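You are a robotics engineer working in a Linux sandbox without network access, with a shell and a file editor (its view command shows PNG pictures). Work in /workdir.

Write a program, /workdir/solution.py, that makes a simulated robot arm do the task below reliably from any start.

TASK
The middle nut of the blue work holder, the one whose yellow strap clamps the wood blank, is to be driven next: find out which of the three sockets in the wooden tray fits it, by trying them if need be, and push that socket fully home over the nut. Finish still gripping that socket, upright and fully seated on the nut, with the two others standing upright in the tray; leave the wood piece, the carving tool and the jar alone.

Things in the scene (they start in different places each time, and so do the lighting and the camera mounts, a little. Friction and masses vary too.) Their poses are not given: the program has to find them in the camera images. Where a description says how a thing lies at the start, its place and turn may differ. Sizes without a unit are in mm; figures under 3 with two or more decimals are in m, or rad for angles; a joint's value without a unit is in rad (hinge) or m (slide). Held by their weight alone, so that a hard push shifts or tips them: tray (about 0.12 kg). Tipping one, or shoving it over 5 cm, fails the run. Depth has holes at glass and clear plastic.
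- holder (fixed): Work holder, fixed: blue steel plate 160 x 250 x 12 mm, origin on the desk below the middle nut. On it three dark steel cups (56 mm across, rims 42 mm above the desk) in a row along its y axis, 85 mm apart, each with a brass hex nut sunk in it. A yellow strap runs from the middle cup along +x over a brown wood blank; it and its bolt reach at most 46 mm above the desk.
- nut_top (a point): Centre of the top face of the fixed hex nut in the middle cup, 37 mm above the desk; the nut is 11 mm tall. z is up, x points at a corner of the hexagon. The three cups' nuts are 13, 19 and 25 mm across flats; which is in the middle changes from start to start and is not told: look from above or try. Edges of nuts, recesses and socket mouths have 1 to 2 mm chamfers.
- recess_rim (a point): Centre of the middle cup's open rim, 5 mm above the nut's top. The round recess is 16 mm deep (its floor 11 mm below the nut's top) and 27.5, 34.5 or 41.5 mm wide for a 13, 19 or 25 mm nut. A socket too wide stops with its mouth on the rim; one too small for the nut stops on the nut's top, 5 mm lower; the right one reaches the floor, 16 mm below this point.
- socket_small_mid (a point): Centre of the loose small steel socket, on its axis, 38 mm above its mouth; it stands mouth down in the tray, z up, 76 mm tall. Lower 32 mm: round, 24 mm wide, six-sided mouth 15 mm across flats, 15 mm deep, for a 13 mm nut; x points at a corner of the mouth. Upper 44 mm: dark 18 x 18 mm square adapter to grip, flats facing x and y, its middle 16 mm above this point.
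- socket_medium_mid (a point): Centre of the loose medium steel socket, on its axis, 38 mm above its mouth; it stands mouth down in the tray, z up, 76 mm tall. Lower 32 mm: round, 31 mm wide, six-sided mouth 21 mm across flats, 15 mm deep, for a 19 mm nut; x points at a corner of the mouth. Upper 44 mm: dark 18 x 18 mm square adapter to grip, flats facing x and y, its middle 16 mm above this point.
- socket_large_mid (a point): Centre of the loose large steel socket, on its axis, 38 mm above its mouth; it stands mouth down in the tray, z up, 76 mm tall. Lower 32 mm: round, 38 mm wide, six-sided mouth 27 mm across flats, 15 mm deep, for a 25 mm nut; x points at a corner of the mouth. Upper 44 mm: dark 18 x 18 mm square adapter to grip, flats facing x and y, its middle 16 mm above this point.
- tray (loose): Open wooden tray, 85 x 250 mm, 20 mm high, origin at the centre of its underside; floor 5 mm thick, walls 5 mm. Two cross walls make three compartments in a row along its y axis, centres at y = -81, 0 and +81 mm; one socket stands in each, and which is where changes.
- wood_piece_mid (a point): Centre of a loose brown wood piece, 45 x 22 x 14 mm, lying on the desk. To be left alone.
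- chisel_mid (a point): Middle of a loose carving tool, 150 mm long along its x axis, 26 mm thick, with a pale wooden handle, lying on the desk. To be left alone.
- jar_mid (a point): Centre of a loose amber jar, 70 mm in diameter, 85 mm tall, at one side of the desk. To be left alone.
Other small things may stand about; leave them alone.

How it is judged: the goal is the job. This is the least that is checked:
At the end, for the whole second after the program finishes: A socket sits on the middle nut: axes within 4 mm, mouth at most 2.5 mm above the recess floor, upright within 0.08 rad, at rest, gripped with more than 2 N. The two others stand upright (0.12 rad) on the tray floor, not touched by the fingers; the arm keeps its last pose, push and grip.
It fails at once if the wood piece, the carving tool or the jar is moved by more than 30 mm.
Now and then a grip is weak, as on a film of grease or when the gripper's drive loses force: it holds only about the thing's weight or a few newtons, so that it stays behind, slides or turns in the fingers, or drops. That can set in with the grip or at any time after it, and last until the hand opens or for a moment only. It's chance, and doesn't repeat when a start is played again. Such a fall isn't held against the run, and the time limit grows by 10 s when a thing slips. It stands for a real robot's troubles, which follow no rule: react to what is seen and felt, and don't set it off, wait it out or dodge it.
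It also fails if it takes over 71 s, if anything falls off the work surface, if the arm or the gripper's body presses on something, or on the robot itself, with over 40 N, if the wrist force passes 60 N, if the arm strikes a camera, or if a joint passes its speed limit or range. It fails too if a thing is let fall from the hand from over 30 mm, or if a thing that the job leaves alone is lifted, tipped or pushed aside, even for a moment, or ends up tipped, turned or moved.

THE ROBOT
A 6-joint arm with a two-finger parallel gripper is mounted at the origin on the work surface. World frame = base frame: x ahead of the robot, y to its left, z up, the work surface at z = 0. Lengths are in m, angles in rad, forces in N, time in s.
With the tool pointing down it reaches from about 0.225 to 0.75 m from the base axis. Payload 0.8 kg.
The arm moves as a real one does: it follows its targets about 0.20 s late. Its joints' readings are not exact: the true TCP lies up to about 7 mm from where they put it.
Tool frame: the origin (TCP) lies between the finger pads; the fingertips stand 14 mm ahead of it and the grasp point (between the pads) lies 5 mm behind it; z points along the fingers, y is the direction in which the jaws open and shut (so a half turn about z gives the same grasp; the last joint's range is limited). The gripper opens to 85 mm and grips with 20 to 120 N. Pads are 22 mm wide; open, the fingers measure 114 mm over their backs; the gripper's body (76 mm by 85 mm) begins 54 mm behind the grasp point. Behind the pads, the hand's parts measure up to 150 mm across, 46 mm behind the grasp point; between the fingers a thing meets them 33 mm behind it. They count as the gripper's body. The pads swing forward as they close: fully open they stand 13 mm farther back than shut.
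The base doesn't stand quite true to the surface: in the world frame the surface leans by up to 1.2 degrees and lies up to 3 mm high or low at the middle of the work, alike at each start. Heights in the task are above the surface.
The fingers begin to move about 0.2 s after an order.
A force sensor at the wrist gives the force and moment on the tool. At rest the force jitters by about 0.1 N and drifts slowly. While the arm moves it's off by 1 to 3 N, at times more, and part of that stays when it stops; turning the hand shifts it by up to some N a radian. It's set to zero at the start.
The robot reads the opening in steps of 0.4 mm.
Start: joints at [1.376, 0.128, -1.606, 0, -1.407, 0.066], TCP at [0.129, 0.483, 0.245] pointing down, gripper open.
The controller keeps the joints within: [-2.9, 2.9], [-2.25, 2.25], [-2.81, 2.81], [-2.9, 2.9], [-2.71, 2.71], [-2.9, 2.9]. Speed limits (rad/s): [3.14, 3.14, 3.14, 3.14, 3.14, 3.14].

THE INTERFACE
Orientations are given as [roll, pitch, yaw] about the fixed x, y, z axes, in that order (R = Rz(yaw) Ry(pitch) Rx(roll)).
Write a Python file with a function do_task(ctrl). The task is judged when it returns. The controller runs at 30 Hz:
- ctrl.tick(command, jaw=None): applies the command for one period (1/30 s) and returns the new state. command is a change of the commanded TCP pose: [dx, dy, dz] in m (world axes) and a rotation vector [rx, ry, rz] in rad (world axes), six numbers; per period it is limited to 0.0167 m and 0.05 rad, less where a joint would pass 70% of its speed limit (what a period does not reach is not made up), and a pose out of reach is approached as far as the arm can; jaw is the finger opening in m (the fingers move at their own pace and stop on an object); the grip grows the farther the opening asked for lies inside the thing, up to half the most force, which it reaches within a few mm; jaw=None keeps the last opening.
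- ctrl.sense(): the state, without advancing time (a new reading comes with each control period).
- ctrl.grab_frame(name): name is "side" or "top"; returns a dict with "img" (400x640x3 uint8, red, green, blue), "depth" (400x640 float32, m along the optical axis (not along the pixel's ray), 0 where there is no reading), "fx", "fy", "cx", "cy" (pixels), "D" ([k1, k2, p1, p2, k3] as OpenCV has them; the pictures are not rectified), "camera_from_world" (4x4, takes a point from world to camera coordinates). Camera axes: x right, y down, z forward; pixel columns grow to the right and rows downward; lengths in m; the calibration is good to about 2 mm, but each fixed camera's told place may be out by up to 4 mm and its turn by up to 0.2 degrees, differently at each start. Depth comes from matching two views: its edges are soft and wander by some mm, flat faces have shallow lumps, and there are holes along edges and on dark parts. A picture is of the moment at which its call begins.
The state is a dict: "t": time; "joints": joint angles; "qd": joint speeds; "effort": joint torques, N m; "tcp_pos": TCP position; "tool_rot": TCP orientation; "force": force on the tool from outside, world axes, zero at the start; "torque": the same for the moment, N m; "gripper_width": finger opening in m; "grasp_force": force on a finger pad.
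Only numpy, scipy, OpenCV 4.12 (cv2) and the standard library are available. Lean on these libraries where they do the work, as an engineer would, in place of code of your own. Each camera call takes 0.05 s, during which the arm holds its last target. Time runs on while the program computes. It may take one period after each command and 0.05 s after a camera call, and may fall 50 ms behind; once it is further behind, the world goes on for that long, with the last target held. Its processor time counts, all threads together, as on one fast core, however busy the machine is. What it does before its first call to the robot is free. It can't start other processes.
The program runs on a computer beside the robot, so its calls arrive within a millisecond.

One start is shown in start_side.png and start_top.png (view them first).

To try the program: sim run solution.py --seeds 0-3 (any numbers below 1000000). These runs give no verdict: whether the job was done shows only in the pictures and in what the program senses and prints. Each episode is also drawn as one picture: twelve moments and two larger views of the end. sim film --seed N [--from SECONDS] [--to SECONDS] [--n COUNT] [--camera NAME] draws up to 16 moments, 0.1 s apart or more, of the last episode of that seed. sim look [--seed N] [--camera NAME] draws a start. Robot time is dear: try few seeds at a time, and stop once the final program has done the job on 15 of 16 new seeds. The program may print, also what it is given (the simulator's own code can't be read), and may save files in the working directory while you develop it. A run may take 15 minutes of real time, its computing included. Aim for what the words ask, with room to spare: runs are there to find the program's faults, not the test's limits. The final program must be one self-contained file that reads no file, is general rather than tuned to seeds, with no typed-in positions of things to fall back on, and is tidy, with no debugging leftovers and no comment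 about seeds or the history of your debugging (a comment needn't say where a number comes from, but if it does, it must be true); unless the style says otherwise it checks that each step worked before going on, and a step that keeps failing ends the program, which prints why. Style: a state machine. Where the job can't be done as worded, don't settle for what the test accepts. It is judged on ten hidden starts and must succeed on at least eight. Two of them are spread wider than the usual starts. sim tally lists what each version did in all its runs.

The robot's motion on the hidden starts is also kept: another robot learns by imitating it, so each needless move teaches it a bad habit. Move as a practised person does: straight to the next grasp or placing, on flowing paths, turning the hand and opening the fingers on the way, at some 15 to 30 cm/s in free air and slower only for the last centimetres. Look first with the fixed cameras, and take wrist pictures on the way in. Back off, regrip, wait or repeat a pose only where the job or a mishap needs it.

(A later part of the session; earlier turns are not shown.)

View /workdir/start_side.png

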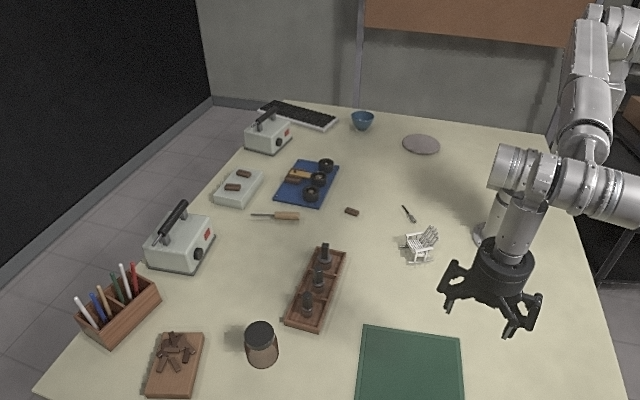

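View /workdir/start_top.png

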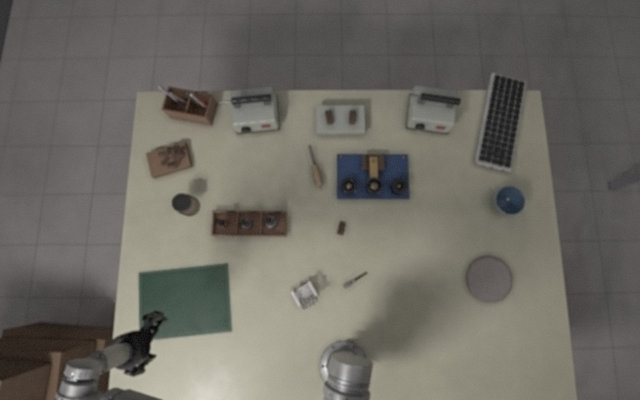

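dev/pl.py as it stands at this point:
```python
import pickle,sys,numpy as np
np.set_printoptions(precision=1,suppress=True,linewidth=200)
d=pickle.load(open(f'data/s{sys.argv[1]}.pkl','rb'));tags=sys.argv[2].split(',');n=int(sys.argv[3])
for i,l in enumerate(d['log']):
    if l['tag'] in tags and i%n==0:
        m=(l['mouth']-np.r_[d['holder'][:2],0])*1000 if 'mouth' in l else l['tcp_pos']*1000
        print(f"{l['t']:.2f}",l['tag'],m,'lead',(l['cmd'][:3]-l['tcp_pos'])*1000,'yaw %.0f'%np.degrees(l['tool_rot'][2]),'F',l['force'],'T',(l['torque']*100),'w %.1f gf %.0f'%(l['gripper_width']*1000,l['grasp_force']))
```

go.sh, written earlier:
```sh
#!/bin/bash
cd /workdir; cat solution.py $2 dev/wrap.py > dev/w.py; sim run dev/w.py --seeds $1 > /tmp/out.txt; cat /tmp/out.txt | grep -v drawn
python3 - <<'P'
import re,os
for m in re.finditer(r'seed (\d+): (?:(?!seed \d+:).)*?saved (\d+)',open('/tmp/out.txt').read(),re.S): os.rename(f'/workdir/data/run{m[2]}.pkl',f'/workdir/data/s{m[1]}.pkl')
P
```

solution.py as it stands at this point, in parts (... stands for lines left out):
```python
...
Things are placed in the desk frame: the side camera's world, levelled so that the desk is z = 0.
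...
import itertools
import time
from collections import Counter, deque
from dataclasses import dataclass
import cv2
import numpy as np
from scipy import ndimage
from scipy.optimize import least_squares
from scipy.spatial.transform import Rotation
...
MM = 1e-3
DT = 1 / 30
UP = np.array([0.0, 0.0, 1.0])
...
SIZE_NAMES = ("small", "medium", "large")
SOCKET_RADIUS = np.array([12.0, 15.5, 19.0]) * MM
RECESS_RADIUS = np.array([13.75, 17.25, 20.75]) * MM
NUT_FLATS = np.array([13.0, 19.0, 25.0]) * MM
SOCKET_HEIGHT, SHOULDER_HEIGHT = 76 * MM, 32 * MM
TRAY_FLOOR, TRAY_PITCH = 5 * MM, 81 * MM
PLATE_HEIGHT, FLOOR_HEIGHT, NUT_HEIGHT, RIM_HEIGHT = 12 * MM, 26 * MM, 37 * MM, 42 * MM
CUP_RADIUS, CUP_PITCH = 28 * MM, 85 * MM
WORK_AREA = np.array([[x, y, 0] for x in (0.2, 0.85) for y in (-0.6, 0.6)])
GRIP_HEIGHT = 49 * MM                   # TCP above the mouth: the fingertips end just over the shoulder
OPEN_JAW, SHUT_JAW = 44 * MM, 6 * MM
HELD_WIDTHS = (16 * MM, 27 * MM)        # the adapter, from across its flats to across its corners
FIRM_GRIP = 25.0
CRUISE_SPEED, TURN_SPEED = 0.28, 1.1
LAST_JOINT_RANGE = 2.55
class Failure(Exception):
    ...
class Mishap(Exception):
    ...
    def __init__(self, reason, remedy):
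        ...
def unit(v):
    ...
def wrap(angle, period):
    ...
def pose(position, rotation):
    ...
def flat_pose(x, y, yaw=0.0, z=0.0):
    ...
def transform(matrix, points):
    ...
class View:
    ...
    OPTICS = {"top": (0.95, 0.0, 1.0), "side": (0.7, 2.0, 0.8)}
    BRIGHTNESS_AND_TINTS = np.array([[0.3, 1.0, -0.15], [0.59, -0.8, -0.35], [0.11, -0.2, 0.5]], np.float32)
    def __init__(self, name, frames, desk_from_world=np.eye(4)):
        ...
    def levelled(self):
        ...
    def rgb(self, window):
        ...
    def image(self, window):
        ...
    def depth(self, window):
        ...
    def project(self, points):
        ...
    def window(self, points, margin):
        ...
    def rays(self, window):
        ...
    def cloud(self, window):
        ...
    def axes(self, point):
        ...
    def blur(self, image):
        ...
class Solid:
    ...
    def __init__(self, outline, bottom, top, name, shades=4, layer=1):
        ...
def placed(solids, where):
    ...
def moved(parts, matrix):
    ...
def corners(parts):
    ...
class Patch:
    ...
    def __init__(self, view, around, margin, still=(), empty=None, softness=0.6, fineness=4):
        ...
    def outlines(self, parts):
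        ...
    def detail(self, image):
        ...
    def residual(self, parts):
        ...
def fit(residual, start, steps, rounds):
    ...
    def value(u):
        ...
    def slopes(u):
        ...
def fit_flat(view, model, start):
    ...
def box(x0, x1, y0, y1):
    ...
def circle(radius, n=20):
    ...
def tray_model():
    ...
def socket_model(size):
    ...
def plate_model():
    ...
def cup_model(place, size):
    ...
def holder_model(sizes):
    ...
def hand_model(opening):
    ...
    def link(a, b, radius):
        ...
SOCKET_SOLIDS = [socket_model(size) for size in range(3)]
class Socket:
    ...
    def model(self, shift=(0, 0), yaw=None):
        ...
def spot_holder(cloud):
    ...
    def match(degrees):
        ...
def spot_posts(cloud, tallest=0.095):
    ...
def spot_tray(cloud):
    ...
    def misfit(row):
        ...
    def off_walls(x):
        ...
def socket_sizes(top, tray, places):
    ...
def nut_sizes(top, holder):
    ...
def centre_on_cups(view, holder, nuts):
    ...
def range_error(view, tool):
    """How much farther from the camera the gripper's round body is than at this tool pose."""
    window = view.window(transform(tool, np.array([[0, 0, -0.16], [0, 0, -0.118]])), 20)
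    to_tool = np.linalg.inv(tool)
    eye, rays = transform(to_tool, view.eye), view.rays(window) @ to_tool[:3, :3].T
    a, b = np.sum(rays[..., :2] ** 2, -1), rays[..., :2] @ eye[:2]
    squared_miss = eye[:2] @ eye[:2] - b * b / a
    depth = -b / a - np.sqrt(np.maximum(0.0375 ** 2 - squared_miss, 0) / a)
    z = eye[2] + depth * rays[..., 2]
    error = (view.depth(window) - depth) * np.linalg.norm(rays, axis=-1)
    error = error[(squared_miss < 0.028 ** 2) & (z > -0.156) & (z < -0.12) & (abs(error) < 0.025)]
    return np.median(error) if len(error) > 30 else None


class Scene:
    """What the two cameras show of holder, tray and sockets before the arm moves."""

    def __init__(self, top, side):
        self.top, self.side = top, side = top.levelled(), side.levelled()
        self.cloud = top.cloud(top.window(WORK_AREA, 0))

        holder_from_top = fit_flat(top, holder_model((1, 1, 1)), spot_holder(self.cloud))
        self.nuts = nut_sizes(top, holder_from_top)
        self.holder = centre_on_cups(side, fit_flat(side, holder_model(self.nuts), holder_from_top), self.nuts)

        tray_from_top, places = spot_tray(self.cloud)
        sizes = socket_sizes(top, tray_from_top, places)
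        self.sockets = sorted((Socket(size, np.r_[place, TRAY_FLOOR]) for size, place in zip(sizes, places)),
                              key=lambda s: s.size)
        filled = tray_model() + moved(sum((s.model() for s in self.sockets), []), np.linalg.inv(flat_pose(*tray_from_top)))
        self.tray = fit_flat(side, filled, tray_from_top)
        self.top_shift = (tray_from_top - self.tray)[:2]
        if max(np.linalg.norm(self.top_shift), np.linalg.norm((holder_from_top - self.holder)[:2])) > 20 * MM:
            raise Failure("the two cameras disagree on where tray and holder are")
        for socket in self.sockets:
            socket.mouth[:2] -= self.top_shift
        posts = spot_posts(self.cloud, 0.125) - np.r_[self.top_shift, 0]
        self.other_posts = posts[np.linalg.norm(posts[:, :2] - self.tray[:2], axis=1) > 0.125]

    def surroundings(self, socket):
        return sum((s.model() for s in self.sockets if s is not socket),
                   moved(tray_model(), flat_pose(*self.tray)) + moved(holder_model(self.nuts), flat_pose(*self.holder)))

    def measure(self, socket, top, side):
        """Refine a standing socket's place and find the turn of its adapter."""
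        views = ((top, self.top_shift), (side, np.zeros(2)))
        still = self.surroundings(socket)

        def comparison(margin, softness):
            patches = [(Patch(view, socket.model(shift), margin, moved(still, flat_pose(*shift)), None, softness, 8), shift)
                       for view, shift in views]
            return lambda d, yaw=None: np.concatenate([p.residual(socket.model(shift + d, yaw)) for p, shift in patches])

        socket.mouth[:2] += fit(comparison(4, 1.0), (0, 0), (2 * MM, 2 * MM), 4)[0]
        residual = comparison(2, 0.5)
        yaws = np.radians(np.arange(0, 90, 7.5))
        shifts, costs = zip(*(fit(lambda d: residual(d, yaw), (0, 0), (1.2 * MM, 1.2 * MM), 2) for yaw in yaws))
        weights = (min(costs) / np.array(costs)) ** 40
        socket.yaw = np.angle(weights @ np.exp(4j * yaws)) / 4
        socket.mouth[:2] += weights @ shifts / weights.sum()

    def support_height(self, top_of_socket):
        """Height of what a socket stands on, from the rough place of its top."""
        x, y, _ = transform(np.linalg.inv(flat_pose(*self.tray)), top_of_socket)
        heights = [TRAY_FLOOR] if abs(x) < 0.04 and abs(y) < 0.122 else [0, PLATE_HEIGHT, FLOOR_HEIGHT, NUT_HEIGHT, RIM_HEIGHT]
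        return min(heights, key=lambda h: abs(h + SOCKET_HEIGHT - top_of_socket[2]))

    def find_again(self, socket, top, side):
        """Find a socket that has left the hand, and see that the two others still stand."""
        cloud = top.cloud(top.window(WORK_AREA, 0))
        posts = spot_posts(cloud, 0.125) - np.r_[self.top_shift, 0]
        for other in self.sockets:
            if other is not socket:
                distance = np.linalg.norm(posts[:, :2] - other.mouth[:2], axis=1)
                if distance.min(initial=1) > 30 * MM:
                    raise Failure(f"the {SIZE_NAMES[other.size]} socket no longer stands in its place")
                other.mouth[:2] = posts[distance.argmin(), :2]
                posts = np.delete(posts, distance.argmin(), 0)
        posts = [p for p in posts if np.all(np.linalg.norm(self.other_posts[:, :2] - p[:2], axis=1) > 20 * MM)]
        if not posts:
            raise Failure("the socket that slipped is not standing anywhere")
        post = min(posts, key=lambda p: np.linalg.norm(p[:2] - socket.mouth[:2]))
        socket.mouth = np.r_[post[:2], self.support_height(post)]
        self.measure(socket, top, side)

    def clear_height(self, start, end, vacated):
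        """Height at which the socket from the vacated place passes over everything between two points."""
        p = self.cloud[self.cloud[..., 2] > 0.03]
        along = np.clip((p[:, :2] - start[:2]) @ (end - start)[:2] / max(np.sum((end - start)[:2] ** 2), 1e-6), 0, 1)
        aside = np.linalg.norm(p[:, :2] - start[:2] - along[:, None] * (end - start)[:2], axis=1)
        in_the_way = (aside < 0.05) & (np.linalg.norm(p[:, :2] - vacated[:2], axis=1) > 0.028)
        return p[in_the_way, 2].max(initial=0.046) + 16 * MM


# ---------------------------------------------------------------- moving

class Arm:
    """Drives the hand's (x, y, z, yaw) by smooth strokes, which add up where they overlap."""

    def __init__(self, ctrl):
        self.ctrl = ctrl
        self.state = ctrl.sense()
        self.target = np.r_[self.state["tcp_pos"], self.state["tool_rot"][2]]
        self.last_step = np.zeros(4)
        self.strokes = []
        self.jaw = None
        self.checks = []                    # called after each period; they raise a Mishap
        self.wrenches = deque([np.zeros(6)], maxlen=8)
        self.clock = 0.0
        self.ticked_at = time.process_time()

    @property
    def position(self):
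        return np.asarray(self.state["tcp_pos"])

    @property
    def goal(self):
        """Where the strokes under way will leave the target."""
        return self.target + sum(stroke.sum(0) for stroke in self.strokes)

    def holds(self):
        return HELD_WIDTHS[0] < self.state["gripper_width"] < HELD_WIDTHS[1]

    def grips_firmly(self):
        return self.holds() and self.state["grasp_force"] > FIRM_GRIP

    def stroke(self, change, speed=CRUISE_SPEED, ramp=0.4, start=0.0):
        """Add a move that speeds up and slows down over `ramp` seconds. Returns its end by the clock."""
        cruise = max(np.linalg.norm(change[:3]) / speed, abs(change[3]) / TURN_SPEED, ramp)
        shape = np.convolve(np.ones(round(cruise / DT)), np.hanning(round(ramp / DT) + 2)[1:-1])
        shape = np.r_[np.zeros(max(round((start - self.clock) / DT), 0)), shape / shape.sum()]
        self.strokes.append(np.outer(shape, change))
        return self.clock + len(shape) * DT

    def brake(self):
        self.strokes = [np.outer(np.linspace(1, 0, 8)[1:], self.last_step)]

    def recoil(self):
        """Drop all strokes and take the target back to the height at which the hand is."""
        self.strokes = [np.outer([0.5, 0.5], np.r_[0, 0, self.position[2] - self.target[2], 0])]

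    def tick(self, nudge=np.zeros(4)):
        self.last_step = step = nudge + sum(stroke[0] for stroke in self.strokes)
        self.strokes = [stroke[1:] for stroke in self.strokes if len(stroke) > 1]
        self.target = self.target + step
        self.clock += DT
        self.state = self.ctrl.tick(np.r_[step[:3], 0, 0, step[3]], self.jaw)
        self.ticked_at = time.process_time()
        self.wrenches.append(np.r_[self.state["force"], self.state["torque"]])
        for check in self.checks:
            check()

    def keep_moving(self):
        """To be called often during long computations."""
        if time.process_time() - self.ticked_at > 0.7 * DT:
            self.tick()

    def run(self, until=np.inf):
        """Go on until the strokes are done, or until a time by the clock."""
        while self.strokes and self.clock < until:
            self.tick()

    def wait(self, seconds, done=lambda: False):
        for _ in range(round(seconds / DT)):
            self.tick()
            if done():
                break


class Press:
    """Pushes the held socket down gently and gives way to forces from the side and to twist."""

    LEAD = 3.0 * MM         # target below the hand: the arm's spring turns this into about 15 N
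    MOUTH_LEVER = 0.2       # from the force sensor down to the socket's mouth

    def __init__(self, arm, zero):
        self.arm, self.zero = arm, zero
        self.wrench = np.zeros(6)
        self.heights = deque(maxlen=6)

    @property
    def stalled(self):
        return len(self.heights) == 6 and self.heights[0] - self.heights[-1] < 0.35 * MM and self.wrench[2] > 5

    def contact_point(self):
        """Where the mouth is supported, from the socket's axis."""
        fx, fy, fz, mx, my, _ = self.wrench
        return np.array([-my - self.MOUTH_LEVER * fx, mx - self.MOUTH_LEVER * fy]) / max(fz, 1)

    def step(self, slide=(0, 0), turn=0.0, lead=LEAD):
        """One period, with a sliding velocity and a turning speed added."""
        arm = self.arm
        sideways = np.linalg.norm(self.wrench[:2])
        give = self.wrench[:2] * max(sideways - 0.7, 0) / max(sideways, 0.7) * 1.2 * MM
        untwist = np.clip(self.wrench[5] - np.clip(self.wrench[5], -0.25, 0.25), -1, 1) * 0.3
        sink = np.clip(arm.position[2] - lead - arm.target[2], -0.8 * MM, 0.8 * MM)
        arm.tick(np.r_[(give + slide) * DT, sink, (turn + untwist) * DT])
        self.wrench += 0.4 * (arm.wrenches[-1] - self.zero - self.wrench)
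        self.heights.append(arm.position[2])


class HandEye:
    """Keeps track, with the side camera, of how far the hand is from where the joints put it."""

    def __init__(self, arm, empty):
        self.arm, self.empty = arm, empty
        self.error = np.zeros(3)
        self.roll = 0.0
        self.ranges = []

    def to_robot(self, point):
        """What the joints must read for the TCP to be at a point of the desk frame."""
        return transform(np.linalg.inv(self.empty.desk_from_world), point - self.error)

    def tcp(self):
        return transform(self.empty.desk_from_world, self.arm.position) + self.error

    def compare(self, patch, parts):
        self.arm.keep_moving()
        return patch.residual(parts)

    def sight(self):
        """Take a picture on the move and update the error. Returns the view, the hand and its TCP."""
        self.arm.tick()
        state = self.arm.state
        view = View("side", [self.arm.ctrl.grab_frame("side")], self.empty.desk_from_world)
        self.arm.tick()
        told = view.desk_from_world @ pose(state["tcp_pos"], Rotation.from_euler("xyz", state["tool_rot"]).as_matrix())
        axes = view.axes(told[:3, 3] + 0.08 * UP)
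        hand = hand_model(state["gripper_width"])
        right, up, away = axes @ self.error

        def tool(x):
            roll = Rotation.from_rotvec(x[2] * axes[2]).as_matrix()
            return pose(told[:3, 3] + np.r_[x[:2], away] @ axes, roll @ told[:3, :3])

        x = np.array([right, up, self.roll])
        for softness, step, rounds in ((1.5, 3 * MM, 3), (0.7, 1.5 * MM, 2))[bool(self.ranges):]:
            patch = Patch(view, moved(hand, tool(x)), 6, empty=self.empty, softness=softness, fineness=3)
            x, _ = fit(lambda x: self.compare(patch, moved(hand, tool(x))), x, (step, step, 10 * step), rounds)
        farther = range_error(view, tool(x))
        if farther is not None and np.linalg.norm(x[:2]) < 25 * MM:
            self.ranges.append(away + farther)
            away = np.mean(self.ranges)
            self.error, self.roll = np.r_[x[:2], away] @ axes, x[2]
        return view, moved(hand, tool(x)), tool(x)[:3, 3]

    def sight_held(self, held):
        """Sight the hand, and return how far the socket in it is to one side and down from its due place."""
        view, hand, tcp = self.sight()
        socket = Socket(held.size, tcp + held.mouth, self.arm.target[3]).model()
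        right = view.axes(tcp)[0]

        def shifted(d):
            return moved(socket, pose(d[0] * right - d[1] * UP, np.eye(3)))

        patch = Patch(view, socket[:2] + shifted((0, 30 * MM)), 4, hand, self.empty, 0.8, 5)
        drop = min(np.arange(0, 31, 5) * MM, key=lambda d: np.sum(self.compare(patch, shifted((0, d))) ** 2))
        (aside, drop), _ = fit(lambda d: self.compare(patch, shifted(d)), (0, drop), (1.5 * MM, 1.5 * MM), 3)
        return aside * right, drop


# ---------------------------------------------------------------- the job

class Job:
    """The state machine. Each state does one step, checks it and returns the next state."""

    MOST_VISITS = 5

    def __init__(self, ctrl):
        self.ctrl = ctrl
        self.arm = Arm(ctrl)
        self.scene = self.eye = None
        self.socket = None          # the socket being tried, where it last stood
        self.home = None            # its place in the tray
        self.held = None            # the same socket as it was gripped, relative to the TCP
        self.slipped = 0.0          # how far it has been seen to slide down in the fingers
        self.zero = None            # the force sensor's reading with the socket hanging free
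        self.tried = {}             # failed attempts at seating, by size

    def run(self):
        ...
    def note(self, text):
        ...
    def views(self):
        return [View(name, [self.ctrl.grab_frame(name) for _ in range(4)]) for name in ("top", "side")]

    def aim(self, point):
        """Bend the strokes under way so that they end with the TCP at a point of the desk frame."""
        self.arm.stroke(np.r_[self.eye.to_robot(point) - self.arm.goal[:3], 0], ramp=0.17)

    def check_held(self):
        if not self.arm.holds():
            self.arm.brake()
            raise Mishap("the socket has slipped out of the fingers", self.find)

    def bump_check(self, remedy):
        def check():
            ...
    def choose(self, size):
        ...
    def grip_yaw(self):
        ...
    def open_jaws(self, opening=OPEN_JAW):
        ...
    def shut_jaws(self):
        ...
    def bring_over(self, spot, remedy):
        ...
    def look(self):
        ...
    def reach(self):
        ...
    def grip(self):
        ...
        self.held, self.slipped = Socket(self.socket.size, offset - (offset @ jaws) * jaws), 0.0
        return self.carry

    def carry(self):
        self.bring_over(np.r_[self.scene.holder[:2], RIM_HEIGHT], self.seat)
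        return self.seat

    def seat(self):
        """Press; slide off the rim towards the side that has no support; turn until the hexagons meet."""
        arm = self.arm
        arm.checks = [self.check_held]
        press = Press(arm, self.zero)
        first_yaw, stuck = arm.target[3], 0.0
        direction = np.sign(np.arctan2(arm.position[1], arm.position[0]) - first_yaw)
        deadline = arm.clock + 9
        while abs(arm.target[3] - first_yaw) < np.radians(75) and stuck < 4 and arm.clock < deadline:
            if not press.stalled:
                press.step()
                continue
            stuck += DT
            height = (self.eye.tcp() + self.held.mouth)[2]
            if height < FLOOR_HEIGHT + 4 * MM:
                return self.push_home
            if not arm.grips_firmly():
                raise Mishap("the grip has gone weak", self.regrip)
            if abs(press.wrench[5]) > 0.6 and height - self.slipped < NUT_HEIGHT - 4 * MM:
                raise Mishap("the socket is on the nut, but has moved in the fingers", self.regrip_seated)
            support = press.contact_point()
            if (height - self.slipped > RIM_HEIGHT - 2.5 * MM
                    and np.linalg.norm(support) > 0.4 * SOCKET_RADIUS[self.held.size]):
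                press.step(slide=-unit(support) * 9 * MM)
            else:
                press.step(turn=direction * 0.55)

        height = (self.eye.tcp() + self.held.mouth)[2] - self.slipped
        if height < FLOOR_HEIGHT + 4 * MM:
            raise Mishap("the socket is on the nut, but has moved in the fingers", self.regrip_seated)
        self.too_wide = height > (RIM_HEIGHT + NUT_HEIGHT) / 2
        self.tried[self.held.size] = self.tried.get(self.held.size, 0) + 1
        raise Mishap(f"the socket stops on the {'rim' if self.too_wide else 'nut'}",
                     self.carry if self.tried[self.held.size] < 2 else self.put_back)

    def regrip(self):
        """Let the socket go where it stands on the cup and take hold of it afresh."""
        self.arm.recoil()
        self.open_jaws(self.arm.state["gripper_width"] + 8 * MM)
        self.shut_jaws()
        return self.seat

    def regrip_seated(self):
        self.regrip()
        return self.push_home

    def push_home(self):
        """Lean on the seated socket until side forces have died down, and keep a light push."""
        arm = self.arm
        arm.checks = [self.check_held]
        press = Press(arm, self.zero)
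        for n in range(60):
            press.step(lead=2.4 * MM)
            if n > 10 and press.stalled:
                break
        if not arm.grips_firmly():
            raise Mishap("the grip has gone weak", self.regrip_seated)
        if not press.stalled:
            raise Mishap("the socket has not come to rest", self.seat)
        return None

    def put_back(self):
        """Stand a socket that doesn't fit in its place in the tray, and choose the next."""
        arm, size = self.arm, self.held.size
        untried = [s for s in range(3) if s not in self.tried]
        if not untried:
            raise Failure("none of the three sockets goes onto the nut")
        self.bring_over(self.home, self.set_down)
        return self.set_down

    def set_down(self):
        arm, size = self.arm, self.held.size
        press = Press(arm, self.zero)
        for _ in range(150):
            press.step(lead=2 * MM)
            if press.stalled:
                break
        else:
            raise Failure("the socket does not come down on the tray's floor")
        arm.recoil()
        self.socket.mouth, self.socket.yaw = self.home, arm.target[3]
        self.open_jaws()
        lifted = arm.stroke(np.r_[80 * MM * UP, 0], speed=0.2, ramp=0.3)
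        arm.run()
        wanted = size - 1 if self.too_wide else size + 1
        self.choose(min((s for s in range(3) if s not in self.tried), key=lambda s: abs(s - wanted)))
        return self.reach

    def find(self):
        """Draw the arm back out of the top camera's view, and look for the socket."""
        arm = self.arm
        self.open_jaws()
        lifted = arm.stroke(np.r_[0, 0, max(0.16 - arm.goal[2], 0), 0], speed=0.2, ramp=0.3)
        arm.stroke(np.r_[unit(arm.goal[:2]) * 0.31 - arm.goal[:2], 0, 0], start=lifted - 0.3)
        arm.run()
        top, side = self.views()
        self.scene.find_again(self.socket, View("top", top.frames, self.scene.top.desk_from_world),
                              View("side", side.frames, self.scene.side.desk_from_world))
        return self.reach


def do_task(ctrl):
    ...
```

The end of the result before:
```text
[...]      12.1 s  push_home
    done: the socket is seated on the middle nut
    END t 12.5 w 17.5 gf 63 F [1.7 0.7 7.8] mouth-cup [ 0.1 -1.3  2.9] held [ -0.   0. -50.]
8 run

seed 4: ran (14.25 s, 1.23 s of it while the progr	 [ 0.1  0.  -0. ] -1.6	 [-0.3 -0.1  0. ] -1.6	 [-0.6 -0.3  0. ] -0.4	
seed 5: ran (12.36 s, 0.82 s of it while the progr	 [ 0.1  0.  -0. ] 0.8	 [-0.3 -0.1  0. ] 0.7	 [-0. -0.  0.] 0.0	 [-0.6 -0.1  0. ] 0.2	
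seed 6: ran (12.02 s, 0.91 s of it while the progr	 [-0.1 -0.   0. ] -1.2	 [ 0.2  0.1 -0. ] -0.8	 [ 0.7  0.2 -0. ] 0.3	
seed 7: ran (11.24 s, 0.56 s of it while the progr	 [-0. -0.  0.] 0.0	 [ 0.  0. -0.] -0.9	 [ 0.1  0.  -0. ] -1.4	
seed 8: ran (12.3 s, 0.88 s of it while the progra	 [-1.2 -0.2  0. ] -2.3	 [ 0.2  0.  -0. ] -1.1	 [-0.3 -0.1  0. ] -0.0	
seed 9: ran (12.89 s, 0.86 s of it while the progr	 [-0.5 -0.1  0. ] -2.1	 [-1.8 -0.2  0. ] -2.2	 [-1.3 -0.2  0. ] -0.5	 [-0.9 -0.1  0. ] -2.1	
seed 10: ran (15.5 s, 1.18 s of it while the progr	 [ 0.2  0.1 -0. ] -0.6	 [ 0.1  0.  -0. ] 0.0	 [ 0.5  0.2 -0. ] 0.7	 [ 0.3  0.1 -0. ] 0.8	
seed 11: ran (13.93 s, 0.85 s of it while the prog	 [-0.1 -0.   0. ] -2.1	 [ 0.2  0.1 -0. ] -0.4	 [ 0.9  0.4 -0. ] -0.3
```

```bash
cd /workdir; python3 dev/pl.py 10 seat,push_home 4 | cut -c1-125; python3 dev/pl.py 11 seat,push_home 4| cut -c1-125; cat > dev/sm.py <<'E'
import pickle,sys,numpy as np
np.set_printoptions(precision=1,suppress=True,linewidth=200)
for k in sys.argv[1:]:
    d=pickle.load(open(f'data/s{k}.pkl','rb'));L=[l for l in d['log'] if l['tag']=='seat']
    z=np.array([l['tcp_pos'][2] for l in L])*1000;z-=z[-1];y=np.degrees([l['tool_rot'][2] for l in L]);F=np.array([l['force'] for l in L])
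    i=np.flatnonzero(np.abs(np.diff(y))>.3)
    print(k,'turn %.0f'%(y[-1]-y[0]),'turning heights',z[i][[0,-1]] if len(i) else None,'start %.1f'%z[0],'max tz %.2f'%max(abs(l['torque'][2]) for l in L))
d=pickle.load(open(f'data/s{k}.pkl','rb'));L=d['log'];t=np.array([l['t'] for l in L]);p=np.array([l['tcp_pos'] for l in L])
v=np.diff(p,axis=0)/np.diff(t)[:,None]*100;print(np.c_[t[1:],np.linalg.norm(v[:,:2],axis=1),v[:,2],p[1:,2]*1000][:210:3].T.round(1))
E
python3 dev/sm.py 4 5 6 7 8 9 10 11
```

```text
10.07 seat [ 0.1  0.4 52.9] lead [-0.2 -0.4 -3. ] yaw 109 F [-0.6 -0.7 -2.2] T [-0.2  0.   2.7] w 17.5 gf 60
10.20 seat [-0.2  0.2 49.7] lead [-0.1 -0.3 -2.8] yaw 109 F [-0.3 -0.2 -2.4] T [1.9 3.3 0.8] w 17.5 gf 60
10.33 seat [ 0.   0.4 48.7] lead [-0.3 -0.4 -2.6] yaw 109 F [-0.1 -0.4 -2.2] T [ 1.5 -0.4 -0.9] w 17.5 gf 60
10.47 seat [-0.1  0.3 47.2] lead [-0.1 -0.4 -2.6] yaw 109 F [-0.2 -0.5 -2.1] T [ 0.7  0.8 -1.3] w 17.5 gf 60
10.60 seat [-0.1  0.3 45.7] lead [-0.1 -0.3 -2.6] yaw 109 F [-0.1 -0.2 -2.4] T [-1.1  1.3  1.1] w 17.5 gf 60
10.73 seat [-0.1  0.2 44.2] lead [-0.1 -0.3 -2.6] yaw 109 F [-0.2 -0.3 -1.9] T [ 1.3 -0.2 -1.7] w 17.5 gf 60
10.87 seat [-0.1  0.2 42.7] lead [-0.1 -0.3 -2.6] yaw 109 F [-0.6 -0.3 -1.7] T [ 0.2 -0.6 -1.7] w 17.5 gf 60
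11.00 seat [-0.1  0.2 41.2] lead [-0.1 -0.3 -2.6] yaw 109 F [-0.3  0.4 -2.1] T [-1.7 -0.3 -0.6] w 17.5 gf 60
11.13 seat [-0.1  0.2 39.7] lead [-0.1 -0.2 -2.7] yaw 109 F [ 0.3 -2.1  0.9] T [-39.8  -5.   -0.9] w 17.5 gf 60
11.27 seat [-0.  -0.1 38.6] lead [-0.1 -0.2 -2.4] yaw 109 F [ 0.4 -3.  -1.6] T [-63.9 -15.8  -1. ] w 17.5 gf 60
11.40 seat [-0.2 -0.3 36.7] lead [ 0.1 -0.4 -2.7] yaw 109 F [ 0.6 -3.1 -1.3] T [-67.5 -17.3  -0.7] w 17.5 gf 60
11.53 seat [-0.  -0.3 35.6] lead [-0.1 -0.8 -2.9] yaw 109 F [ 0.  -3.7  3.2] T [-94.9   1.2  -1.2] w 17.5 gf 60
11.67 seat [ 0.3 -0.6 34.9] lead [-0.3 -0.8 -2.8] yaw 109 F [-1.2 -5.1  6.4] T [-131.8   22.2   -1.9] w 17.5 gf 61
11.80 seat [ 0.3 -1.4 34.1] lead [-0.4 -0.7 -2.8] yaw 109 F [-1.4 -5.4  7.1] T [-132.2   35.1   -2.1] w 17.5 gf 61
11.93 seat [ 0.4 -1.8 33.6] lead [-0.6 -1.2 -2.9] yaw 109 F [-3.2 -4.7 11.1] T [-112.8   69.4   -2.6] w 17.5 gf 61
12.07 seat [ 0.4 -2.  33.3] lead [-1.  -1.7 -3. ] yaw 109 F [-3.9 -3.6 14.3] T [-93.6  93.2  -1.8] w 17.5 gf 62
12.20 seat [ 0.4 -2.1 33.2] lead [-1.4 -2.  -3. ] yaw 108 F [-3.1 -4.  14.5] T [-76.7  81.4   4.2] w 17.5 gf 62
12.33 seat [ 0.3 -2.3 33.1] lead [-1.6 -2.3 -2.8] yaw 105 F [-1.9 -2.7  9.2] T [-43.1  43.5  -0.5] w 17.5 gf 61
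12.47 seat [ 0.  -2.6 31.5] lead [-1.4 -2.4 -2.8] yaw 101 F [ 0.3 -0.1  3.5] T [ -1.1 -32.7   1.2] w 17.5 gf 61
12.60 seat [-0.  -2.7 30.9] lead [-1.4 -2.4 -2.9] yaw 99 F [0.7 0.6 6.7] T [ 11.8 -23.7  -5.6] w 17.5 gf 61
12.73 seat [-0.  -2.7 30.6] lead [-1.3 -2.3 -2.9] yaw 99 F [0.5 0.3 7.6] T [ 9.3 -8.9 -6.2] w 17.5 gf 61
12.87 seat [-0.  -2.7 30.5] lead [-1.3 -2.3 -3. ] yaw 98 F [ 0.5 -0.1  6.9] T [ 6.  -7.2 -5.9] w 17.5 gf 61
13.00 seat [-0.1 -2.7 30. ] lead [-1.2 -2.3 -2.8] yaw 96 F [1.2 0.4 4.4] T [ 12.5 -22.5  -5.5] w 17.5 gf 61
13.13 seat [-0.1 -2.7 29.3] lead [-1.  -2.2 -2.8] yaw 94 F [1.2 1.4 3.8] T [ 24.7 -33.7  -9.1] w 17.5 gf 61
13.27 seat [-0.1 -2.8 28.5] lead [-0.8 -1.9 -2.8] yaw 93 F [2.5 2.7 3.9] T [ 61.3 -53.  -11.6] w 17.5 gf 60
13.40 seat [-0.1 -2.9 27.5] lead [-0.5 -1.5 -2.7] yaw 92 F [2.7 4.1 4.7] T [ 96.5 -65.9 -14.3] w 17.5 gf 61
13.53 seat [-0.  -2.9 26.4] lead [-0.1 -1.  -2.7] yaw 92 F [2.8 5.  7.6] T [111.1 -62.8 -13.6] w 17.5 gf 61
13.67 seat [ 0.1 -2.7 26. ] lead [ 0.  -0.6 -3. ] yaw 92 F [-1.9  3.1 15.1] T [ 63.3  39.9 -13.8] w 17.5 gf 62
13.80 push_home [ 0.2 -2.6 25.9] lead [-0.1 -0.5 -2.4] yaw 92 F [-3.6  2.4 17.6] T [ 42.2  81.4 -13.6] w 17.5 gf 62
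13.93 push_home [ 0.3 -2.6 25.9] lead [-0.5 -0.3 -2.4] yaw 92 F [-3.3  1.9 17.1] T [ 32.   78.3 -12.1] w 17.5 gf 62
14.07 push_home [ 0.2 -2.5 25.9] lead [-0.8 -0.  -2.4] yaw 92 F [-2.5  1.  16.5] T [ 13.4  55.8 -10.8] w 17.5 gf 62
8.97 seat [ 0.2  0.4 48.5] lead [-0.4 -0.5 -2.8] yaw 114 F [-0.  -0.  -2.9] T [0.4 0.9 0.7] w 17.5 gf 60
9.10 seat [ 0.1  0.4 47.7] lead [-0.3 -0.5 -2.6] yaw 114 F [ 0.  -0.7 -2.9] T [1.7 1.8 1. ] w 17.5 gf 60
9.23 seat [-0.1  0.3 46. ] lead [-0.1 -0.4 -2.6] yaw 114 F [ 0.1 -0.4 -2.7] T [1.5 2.2 1.1] w 17.5 gf 60
9.37 seat [-0.1  0.3 44.5] lead [-0.1 -0.4 -2.6] yaw 114 F [-0.1 -0.1 -2.7] T [ 2.5 -0.4 -1.2] w 17.5 gf 60
9.50 seat [-0.2  0.3 43. ] lead [-0.1 -0.4 -2.6] yaw 114 F [ 0.4 -0.2 -3.2] T [ 0.  -0.1  0.8] w 17.5 gf 60
9.63 seat [-0.2  0.2 41.5] lead [-0.1 -0.4 -2.6] yaw 114 F [-0.1  0.3 -2.9] T [2.  1.7 1.1] w 17.5 gf 60
9.77 seat [-0.2  0.2 40. ] lead [-0.1 -0.4 -2.6] yaw 114 F [ 0.   0.2 -2.5] T [1.  2.1 1.4] w 17.5 gf 60
9.90 seat [-0.2  0.2 38.5] lead [-0.1 -0.4 -2.6] yaw 114 F [-0.3 -0.2 -2.6] T [0.4 0.8 0.8] w 17.5 gf 60
10.03 seat [-0.2  0.2 37. ] lead [-0.1 -0.4 -2.6] yaw 114 F [-0.3 -0.1 -2.3] T [-1.9 -0.9  1.7] w 17.5 gf 60
10.17 seat [-0.   0.1 35.9] lead [-0.3 -0.2 -2.8] yaw 114 F [-0.3 -2.6  1.7] T [-60.1   8.6   0.7] w 17.5 gf 60
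10.30 seat [ 0.1 -0.3 35. ] lead [-0.4 -0.  -2.8] yaw 114 F [-1.  -4.5  4.9] T [-105.5   29.7   -1.9] w 17.5 gf 60
10.43 seat [ 0.2 -0.6 34.5] lead [-0.7 -0.4 -3. ] yaw 114 F [-2.6 -4.   8.6] T [-106.5   63.3    0.3] w 17.5 gf 61
10.57 seat [ 0.3 -0.8 34.3] lead [-1.1 -0.8 -2.9] yaw 114 F [-3.1 -3.6 11.5] T [-95.6  82.6  -3.1] w 17.5 gf 61
10.70 seat [ 0.4 -1.  34. ] lead [-1.3 -1.1 -2.4] yaw 113 F [-0.9 -1.8 -0.3] T [-48.2  19.5   6.1] w 17.5 gf 59
10.83 seat [-0.  -1.1 32.3] lead [-1.3 -1.3 -2.9] yaw 110 F [-0.5 -1.7  5.5] T [-38.6   7.4  16.2] w 17.5 gf 58
10.97 seat [ 0.  -1.1 31.9] lead [-1.4 -1.4 -2.9] yaw 109 F [-1.  -1.5  9.9] T [-34.1  30.2  11.7] w 17.5 gf 60
11.10 seat [ 0.1 -1.2 31.7] lead [-1.6 -1.6 -3. ] yaw 108 F [-2.3 -1.7 12.2] T [-32.6  48.4  10.2] w 17.5 gf 60
11.23 seat [ 0.1 -1.2 31.5] lead [-1.8 -1.7 -2.9] yaw 107 F [-1.5 -1.6 10.6] T [-26.6  34.4  13.5] w 17.5 gf 59
11.37 seat [ 0.  -1.2 31. ] lead [-1.9 -1.8 -2.9] yaw 104 F [-0.6 -0.7  9.3] T [-15.   13.6  14. ] w 17.5 gf 59
11.50 seat [ 0.  -1.2 30.6] lead [-1.9 -1.8 -3. ] yaw 102 F [-0.8 -0.6 10.1] T [-11.1  11.2   8.7] w 17.5 gf 60
11.63 seat [ 0.  -1.2 30.5] lead [-1.9 -1.8 -3. ] yaw 102 F [-0.3 -0.5 10.4] T [-12.1  16.3   8.7] w 17.5 gf 60
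11.77 seat [ 0.  -1.2 30.2] lead [-1.9 -1.9 -2.9] yaw 99 F [ 0.8 -0.2  8. ] T [-9.8 -5.7  2.1] w 17.5 gf 60
11.90 seat [ 0.  -1.2 29.8] lead [-1.9 -1.9 -2.9] yaw 96 F [ 1.2 -0.1  4.9] T [  0.5 -27.8  -0.9] w 17.5 gf 61
12.03 seat [ 0.  -1.2 29.5] lead [-1.8 -1.8 -2.9] yaw 94 F [1.7 0.8 6.8] T [ 13.2 -40.3  -7.2] w 17.5 gf 62
12.17 push_home [ 0.1 -1.3 29.2] lead [-1.7 -1.8 -2.3] yaw 93 F [1.4 0.7 7.5] T [ 14.9 -29.2 -11. ] w 17.5 gf 62
12.30 push_home [ 0.1 -1.3 29.1] lead [-1.7 -1.7 -2.4] yaw 93 F [1.4 0.5 6.9] T [ 16.3 -33.8 -11.5] w 17.5 gf 62
12.43 push_home [ 0.1 -1.3 29. ] lead [-1.5 -1.7 -2.4] yaw 93 F [1.9 0.8 6.8] T [ 17.  -40.1 -12.5] w 17.5 gf 62
4 turn 0 turning heights None start 26.7 max tz 0.04
5 turn 0 turning heights None start 29.8 max tz 0.04
6 turn 0 turning heights None start 25.7 max tz 0.06
7 turn -0 turning heights None start 26.2 max tz 0.03
8 turn 0 turning heights None start 22.5 max tz 0.06
9 turn 0 turning heights None start 24.8 max tz 0.04
10 turn -17 turning heights [7.2 3. ] start 25.8 max tz 0.14
11 turn -21 turning heights [4.9 0.3] start 19.4 max tz 0.19
[[  1.3   1.4   1.5   1.6   1.7   1.8   1.9   2.    2.1   2.2   2.3   2.4   2.5   2.6   2.7   2.8   2.9   3.    3.1   3.2   3.3   3.4   3.5   3.6   3.7   3.8   3.9   4.    4.1   4.3   4.4   4.5
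    4.6   4.7   4.9   5.    5.1   5.2   5.3   5.4   5.5   5.6   5.7   5.8   5.9   6.    6.1   6.2   6.3   6.4   6.5   6.6   6.7   6.8   6.9   7.    7.1   7.2   7.3   7.4   7.5   7.7   7.8   7.9
    8.    8.1   8.2   8.3   8.5   8.6]
 [  0.    0.    2.3   8.5  16.6  22.8  25.9  27.   27.4  27.5  27.5  27.5  27.5  27.5  27.5  27.5  27.5  27.5  27.4  27.4  27.4  27.4  27.4  27.5  27.5  27.5  27.5  27.5  27.5  26.6  17.   13.6
    7.5   2.3   0.7   1.7   1.2   0.5   0.3   0.6   0.3   0.2   0.2   0.    0.1   0.    0.    2.5   0.1   1.7   6.4  16.1  23.4  26.7  27.8  28.1  28.1  28.2  28.2  28.2  28.2  24.9  21.6  23.2
   18.2   7.3   1.6   0.3   0.9   0.6]
 [ -0.    0.2  -0.1  -1.4  -2.3  -3.   -3.4  -3.7  -3.8  -3.9  -3.9  -3.9  -3.9  -3.9  -3.9  -3.9  -3.3  -3.6  -4.8  -3.9  -3.8  -3.8  -3.8  -3.8  -3.8  -3.8  -3.8  -3.8  -3.8  -3.8  -2.8  -2.7
   -4.8  -7.   -9.2  -9.4  -9.1  -9.3 -10.4  -8.7  -4.8  -1.6  -0.4  -0.2  -0.1  -0.    0.    2.5  12.2  17.9  14.4   7.4   2.5   0.9   0.6   0.2   0.5   0.5   0.3   0.3   0.3   0.2   0.2   0.3
   -0.   -0.5  -0.2  -1.5  -3.6  -3.7]
 [244.9 244.9 245.1 244.2 242.1 239.4 236.  232.4 228.6 224.7 220.8 216.9 212.9 209.  205.1 201.2 197.5 194.  189.6 185.3 181.5 177.7 173.9 170.1 166.3 162.5 158.7 154.9 151.1 145.4 142.2 139.6
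  135.7 125.3 113.  103.3  88.4  79.5  69.3  59.8  53.7  51.1  50.4  50.2  50.2  50.2  50.2  51.4  60.1  76.8  93.  102.5 106.3 107.6 108.3 108.7 108.9 109.5 109.8 110.1 110.4 110.8 110.9 111.2
  111.3 110.7 110.4 109.5 105.1 101. ]]
```

```bash
cd /workdir; python3 - <<'E'
s=open('solution.py').read()
a=s.index("class Press:");b=s.index("class HandEye")
s=s[:a]+'''class Press:
    """Pushes the held socket down and gives way to forces from the side and to twist."""

    GIVE = 5.0              # the arm's vertical spring, in N per mm that the target lies below the hand
    MOUTH_LEVER = 0.2       # from the force sensor down to the socket's mouth

    def __init__(self, arm, zero):
        self.arm, self.zero = arm, zero
        self.wrench = np.zeros(6)
        self.heights = []

    def slower_than(self, speed, seconds=0.17):
        """Whether the socket bears on something and has lately sunk more slowly than this."""
        n = round(seconds / DT)
        return len(self.heights) > n and self.heights[-1 - n] - self.heights[-1] < speed * seconds and self.wrench[2] > 4

    def support(self):
        """Where the mouth is supported, measured from the socket's axis."""
        fx, fy, fz, mx, my, _ = self.wrench
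        return np.array([-my - self.MOUTH_LEVER * fx, mx - self.MOUTH_LEVER * fy]) / max(fz, 1)

    def step(self, force=15.0, slide=(0, 0), turn=0.0):
        """One period of pushing, with a sliding velocity and a turning speed added."""
        arm = self.arm
        sideways, twist = np.linalg.norm(self.wrench[:2]), self.wrench[5]
        give = self.wrench[:2] * max(sideways - 0.7, 0) / max(sideways, 0.7) * 1.2 * MM
        borne = 0.35 if turn else 0.04
        untwist = np.clip(3 * (twist - np.clip(twist, -borne, borne)), -0.25, 0.25)
        sink = np.clip(arm.position[2] - force / self.GIVE * MM - arm.target[2], -0.8 * MM, 0.8 * MM)
        arm.tick(np.r_[(give + slide) * DT, sink, (turn + untwist) * DT])
        self.wrench += 0.4 * (arm.wrenches[-1] - self.zero - self.wrench)
        self.heights.append(arm.position[2])


'''+s[b:]
s=s.replace("GIVE","STIFFNESS").replace("STIFFNESS = 5.0              #","STIFFNESS = 5.0         #")
a=s.index("    def seat(self):");b=s.index("    def find(self):")
s=s[:a]+'''    def seat(self):
        """Press; slide off the rim towards the side that has no support; turn until the hexagons meet."""
        arm, size = self.arm, self.held.size
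        arm.checks = [self.check_held]
        press = Press(arm, self.zero)
        first_yaw = arm.target[3]
        direction = np.sign(np.arctan2(arm.position[1], arm.position[0]) - first_yaw)   # eases the last joint
        stopped, search_time, deadline = False, 0.0, arm.clock + 10
        while abs(arm.target[3] - first_yaw) < np.radians(75) and search_time < 4.5 and arm.clock < deadline:
            stopped = press.slower_than((6 if stopped else 2) * MM)
            if not stopped:
                press.step()
                continue
            search_time += DT
            if self.mouth_height() < FLOOR_HEIGHT + 2.5 * MM:
                return self.push_home
            if not arm.grips_firmly():
                raise Mishap("the grip has gone weak", self.regrip)
            if abs(press.wrench[5]) > 0.5:
                break
            on_rim = self.mouth_height() - self.slipped > RIM_HEIGHT - 3 * MM
            if on_rim and np.linalg.norm(press.support()) > 0.4 * SOCKET_RADIUS[size]:
                press.step(slide=-unit(press.support()) * 9 * MM)
            else:
                press.step(turn=direction * 0.55)

        height = self.mouth_height() - self.slipped
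        if height < FLOOR_HEIGHT + 5 * MM:
            return self.push_home
        self.too_wide = height > (RIM_HEIGHT + NUT_HEIGHT) / 2
        self.failures[size] += 1
        raise Mishap(f"the socket stops on the {'rim' if self.too_wide else 'nut'}",
                     self.carry if self.failures[size] < 2 else self.put_back)

    def push_home(self):
        """Lean on the socket until it no longer binds or sinks, then keep a lighter push."""
        arm = self.arm
        arm.checks = [self.check_held]
        press = Press(arm, self.zero)
        deadline = arm.clock + 3
        while arm.clock < deadline and not (press.slower_than(0.6 * MM, 0.3) and abs(press.wrench[5]) < 0.08):
            press.step(force=20)
        if self.slipped or not arm.grips_firmly():
            if self.mouth_height() - self.slipped < FLOOR_HEIGHT + 5 * MM and not self.regripped:
                raise Mishap("the socket is on the nut, but the grip has given", self.regrip)
        if not arm.grips_firmly():
            raise Mishap("the grip has gone weak", self.regrip)
        if not press.slower_than(0.6 * MM, 0.3) or self.mouth_height() - self.slipped > FLOOR_HEIGHT + 4 * MM:
            raise Mishap("the socket is not home", self.seat)
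        for _ in range(8):
            press.step(force=10)
        return None

    def regrip(self):
        """Let the socket go where it stands on the cup and take hold of it afresh."""
        arm = self.arm
        arm.recoil()
        self.open_jaws(arm.state["gripper_width"] + 8 * MM)
        self.shut_jaws()
        return self.push_home if self.mouth_height() - self.slipped < FLOOR_HEIGHT + 5 * MM else self.seat

    def put_back(self):
        if len(self.failures) == 3:
            raise Failure("none of the three sockets goes onto the nut")
        self.bring_over(self.home, self.set_down)
        return self.set_down

    def set_down(self):
        """Stand a socket that doesn't fit in its place in the tray, and choose the next."""
        arm = self.arm
        press = Press(arm, self.zero)
        deadline = arm.clock + 5
        while not press.slower_than(2 * MM) and arm.clock < deadline:
            press.step(force=10)
        if self.mouth_height() - self.slipped > TRAY_FLOOR + 6 * MM:
            raise Failure("the socket does not come down on the tray's floor")
        arm.recoil()
        self.socket.mouth, self.socket.yaw = self.home, arm.target[3]
        self.open_jaws()
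        arm.run(until=arm.stroke(np.r_[80 * MM * UP, 0], speed=0.2, ramp=0.3))
        wanted = self.held.size + (-1 if self.too_wide else 1)
        self.choose(min((size for size in range(3) if size not in self.failures), key=lambda size: abs(size - wanted)))
        return self.reach

'''+s[b:]
s=s.replace('''        if self.slipped or not arm.grips_firmly():
            if self.mouth_height() - self.slipped < FLOOR_HEIGHT + 5 * MM and not self.regripped:
                raise Mishap("the socket is on the nut, but the grip has given", self.regrip)
''','')
s=s.replace("self.tried = {}             # failed attempts at seating, by size","self.failures = Counter()   # failed attempts at seating, by size\n        self.too_wide = False       # whether the last of them ended on the rim")
s=s.replace('''    def check_held(self):''','''    def mouth_height(self):
        """Of the held socket, if it sits in the fingers as it was gripped."""
        return (self.eye.tcp() + self.held.mouth)[2]

    def check_held(self):''').replace("MOST_VISITS = 5","MOST_VISITS = 6")
open('solution.py','w').write(s)
E
cat > dev/f_off.py <<'E'

_bo=Job.bring_over
def bo(self,spot,remedy):
    a=self.scene.holder[0]*1e4
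    d=np.r_[np.cos(a),np.sin(a),0]*0.007*(not self.failures);print('      offset',d*1000)
    _bo(self,spot+d,remedy)
Job.bring_over=bo
E
F='sight|printed|saved| s  (look|reach|grip|carry)$'
dev/go.sh 10-11 | grep -vE "$F" | cut -c1-170;  python3 dev/pl.py 11 seat,push_home 4| cut -c1-125 | tail -22; dev/go.sh 12-15 dev/f_off.py | grep -vE "$F" | cut -c1-170
```

```text
seed 10: ran (15.17 s, 0.97 s of it while the program computed)
  peaks (forces smoothed over 0.04 s; joint_speed as a share of its limit): {'wrist_N': 18.84, 'joint_speed': 0.28}
      1.4 s    trying the large socket
      9.6 s  seat
     13.2 s  push_home
    done: the socket is seated on the middle nut
    END t 13.8 w 17.5 gf 62 F [-1.5  0.1 12.8] mouth-cup [ 0.4 -2.9 -0.3] held [  0.   -0.1 -50. ]
seed 11: ran (13.66 s, 0.54 s of it while the program computed)
  peaks (forces smoothed over 0.04 s; joint_speed as a share of its limit): {'wrist_N': 17.95, 'joint_speed': 0.31}
      0.9 s    trying the large socket
      8.4 s  seat
     11.5 s  push_home
    done: the socket is seated on the middle nut
    END t 12.3 w 17.5 gf 62 F [ 0.1 -1.  14.2] mouth-cup [ 0.7 -2.3  0.2] held [ -0.    0.  -50.1]
2 run
9.46 seat [-0.2 -0.1 38.4] lead [-0.2 -0.1 -2.5] yaw 114 F [ 1.1 -2.2 -2.4] T [-47.3 -24.4  -2.2] w 17.5 gf 60
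9.59 seat [-0.3 -0.2 36.8] lead [-0.2 -0.3 -2.6] yaw 114 F [ 1.1 -2.6 -2.1] T [-55.9 -27.4  -0.3] w 17.5 gf 60
9.72 seat [-0.1 -0.2 35.7] lead [-0.3 -0.5 -2.9] yaw 114 F [ 0.5 -3.4  2.3] T [-85.4 -11.4  -1.4] w 17.5 gf 60
9.86 seat [ 0.2 -0.5 35.1] lead [-0.6 -0.4 -2.8] yaw 114 F [-0.6 -4.6  5.6] T [-122.8    8.8    0.4] w 17.5 gf 60
9.99 seat [ 0.2 -1.2 34.2] lead [-0.7 -0.3 -2.8] yaw 114 F [-0.9 -5.4  6.5] T [-134.1   14.7   -1.1] w 17.5 gf 61
10.12 seat [ 0.3 -1.6 33.7] lead [-1.  -0.7 -2.9] yaw 114 F [-1.8 -4.5  9.8] T [-118.9   36.4   -1.8] w 17.5 gf 61
10.26 seat [ 0.4 -1.8 33.4] lead [-1.3 -1.  -2.9] yaw 114 F [-2.2 -4.  13.1] T [-101.6   56.3   -1. ] w 17.5 gf 61
10.39 seat [ 0.2 -2.  32.4] lead [-1.3 -1.3 -2.4] yaw 114 F [ 0.9 -2.8  4. ] T [-61.7 -16.8   9.8] w 17.5 gf 59
10.53 seat [ 0.1 -2.2 31.3] lead [-1.3 -1.4 -2.9] yaw 112 F [ 1.6 -1.5  7.4] T [-45.1 -24.2  14.4] w 17.5 gf 59
10.66 seat [ 0.2 -2.2 31.1] lead [-1.3 -1.5 -3. ] yaw 112 F [-0.2 -2.  10.2] T [-44.3   1.6   0.2] w 17.5 gf 61
10.79 seat [ 0.2 -2.3 30.8] lead [-1.3 -1.6 -3. ] yaw 113 F [-0.1 -1.9  9.7] T [-37.2   3.3   5.1] w 17.5 gf 60
10.93 seat [ 0.2 -2.3 30.6] lead [-1.3 -1.7 -2.9] yaw 111 F [ 0.2 -1.7  8.1] T [-31.8  -7.9  28.6] w 17.5 gf 58
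11.06 seat [ 0.2 -2.3 30.2] lead [-1.3 -1.8 -2.9] yaw 107 F [ 0.7 -1.6  7.6] T [-25.3 -17.2  26.2] w 17.5 gf 58
11.19 seat [ 0.2 -2.3 29.8] lead [-1.3 -1.8 -2.9] yaw 103 F [ 0.8 -0.7  7.1] T [-21.8 -22.9  15.6] w 17.5 gf 59
11.32 seat [ 0.3 -2.3 29.4] lead [-1.3 -1.8 -2.9] yaw 99 F [ 1.7 -0.6  6.7] T [-16.  -28.7   4.8] w 17.5 gf 61
11.46 seat [ 0.3 -2.3 28.8] lead [-1.3 -1.8 -2.8] yaw 95 F [ 1.7 -0.2  4.9] T [-13.4 -37.5  -5.5] w 17.5 gf 62
11.59 push_home [ 0.3 -2.3 27.9] lead [-1.3 -1.8 -3.7] yaw 91 F [ 2.5 -0.3  1.4] T [ -1.4 -67.7  -8.1] w 17.5 gf 62
11.72 push_home [ 0.4 -2.3 26.3] lead [-1.1 -1.8 -4. ] yaw 89 F [3.4 0.5 9.6] T [  2.  -53.5   1.3] w 17.5 gf 62
11.86 push_home [ 0.5 -2.3 26.2] lead [-0.9 -1.8 -4. ] yaw 88 F [ 0.4 -0.3 14.8] T [-23.8  -0.6   1.7] w 17.5 gf 62
11.99 push_home [ 0.6 -2.2 26.1] lead [-1.  -1.8 -4. ] yaw 87 F [-1.5 -1.  18. ] T [-46.3  53.7   2.1] w 17.5 gf 62
12.12 push_home [ 0.7 -2.2 26.1] lead [-1.2 -1.9 -2. ] yaw 87 F [-1.1 -1.2 16.8] T [-44.8  48.1   2.9] w 17.5 gf 62
12.26 push_home [ 0.7 -2.3 26.2] lead [-1.3 -1.9 -2. ] yaw 87 F [ 0.1 -1.  14.2] T [-29.6  14.    1.5] w 17.5 gf 62
seed 12: ran (12.66 s, 0.78 s of it while the program computed)
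  peaks (forces smoothed over 0.04 s; joint_speed as a share of its limit): {'wrist_N': 23.2, 'joint_speed': 0.24}
      1.1 s    trying the medium socket
          offset [-5.8 -4.   0. ]
      7.7 s  seat
     10.6 s  push_home
    done: the socket is seated on the middle nut
    END t 11.2 w 17.5 gf 61 F [-0.5 -0.4 11.6] mouth-cup [ 0.5 -0.7  0.1] held [  0.   -0.3 -50. ]
seed 13: ran (20.09 s, 1.07 s of it while the program computed)
  peaks (forces smoothed over 0.04 s; joint_speed as a share of its limit): {'wrist_N': 21.98, 'joint_speed': 0.27}
      1.3 s    trying the small socket
          offset [-3.9 -5.8  0. ]
      5.8 s    the socket has slipped out of the fingers
      5.8 s  find
          offset [-3.9 -5.8  0. ]
     14.9 s  seat
     18.1 s  push_home
    done: the socket is seated on the middle nut
    END t 18.7 w 17.5 gf 60 F [ 0.2 -0.3  8.3] mouth-cup [ 0.9 -0.3  0.4] held [ -0.2  -0.3 -50. ]
seed 14: ran (19.97 s, 0.81 s of it while the program computed)
  peaks (forces smoothed over 0.04 s; joint_speed as a share of its limit): {'wrist_N': 16.12, 'joint_speed': 0.29}
      1.2 s    trying the large socket
          offset [ 6.5 -2.6  0. ]
      8.2 s  seat
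     14.0 s    the socket stops on the rim
          offset [ 0. -0.  0.]
     15.8 s  seat
     18.0 s  push_home
    done: the socket is seated on the middle nut
    END t 18.6 w 17.5 gf 62 F [-0.2  1.1  8.4] mouth-cup [ 1.  -0.2  1.4] held [  0.1  -0.1 -50. ]
seed 15: ran (18.47 s, 0.78 s of it while the program computed)
  peaks (forces smoothed over 0.04 s; joint_speed as a share of its limit): {'wrist_N': 16.39, 'joint_speed': 0.3}
      1.2 s    trying the medium socket
          offset [-1.3 -6.9  0. ]
     10.8 s  seat
     16.5 s  push_home
    done: the socket is seated on the middle nut
    END t 17.1 w 17.1 gf 62 F [ 1.  -0.3 12.9] mouth-cup [ 3.3 -0.3  3.3] held [  0.   -0.1 -50.1]
4 run
```

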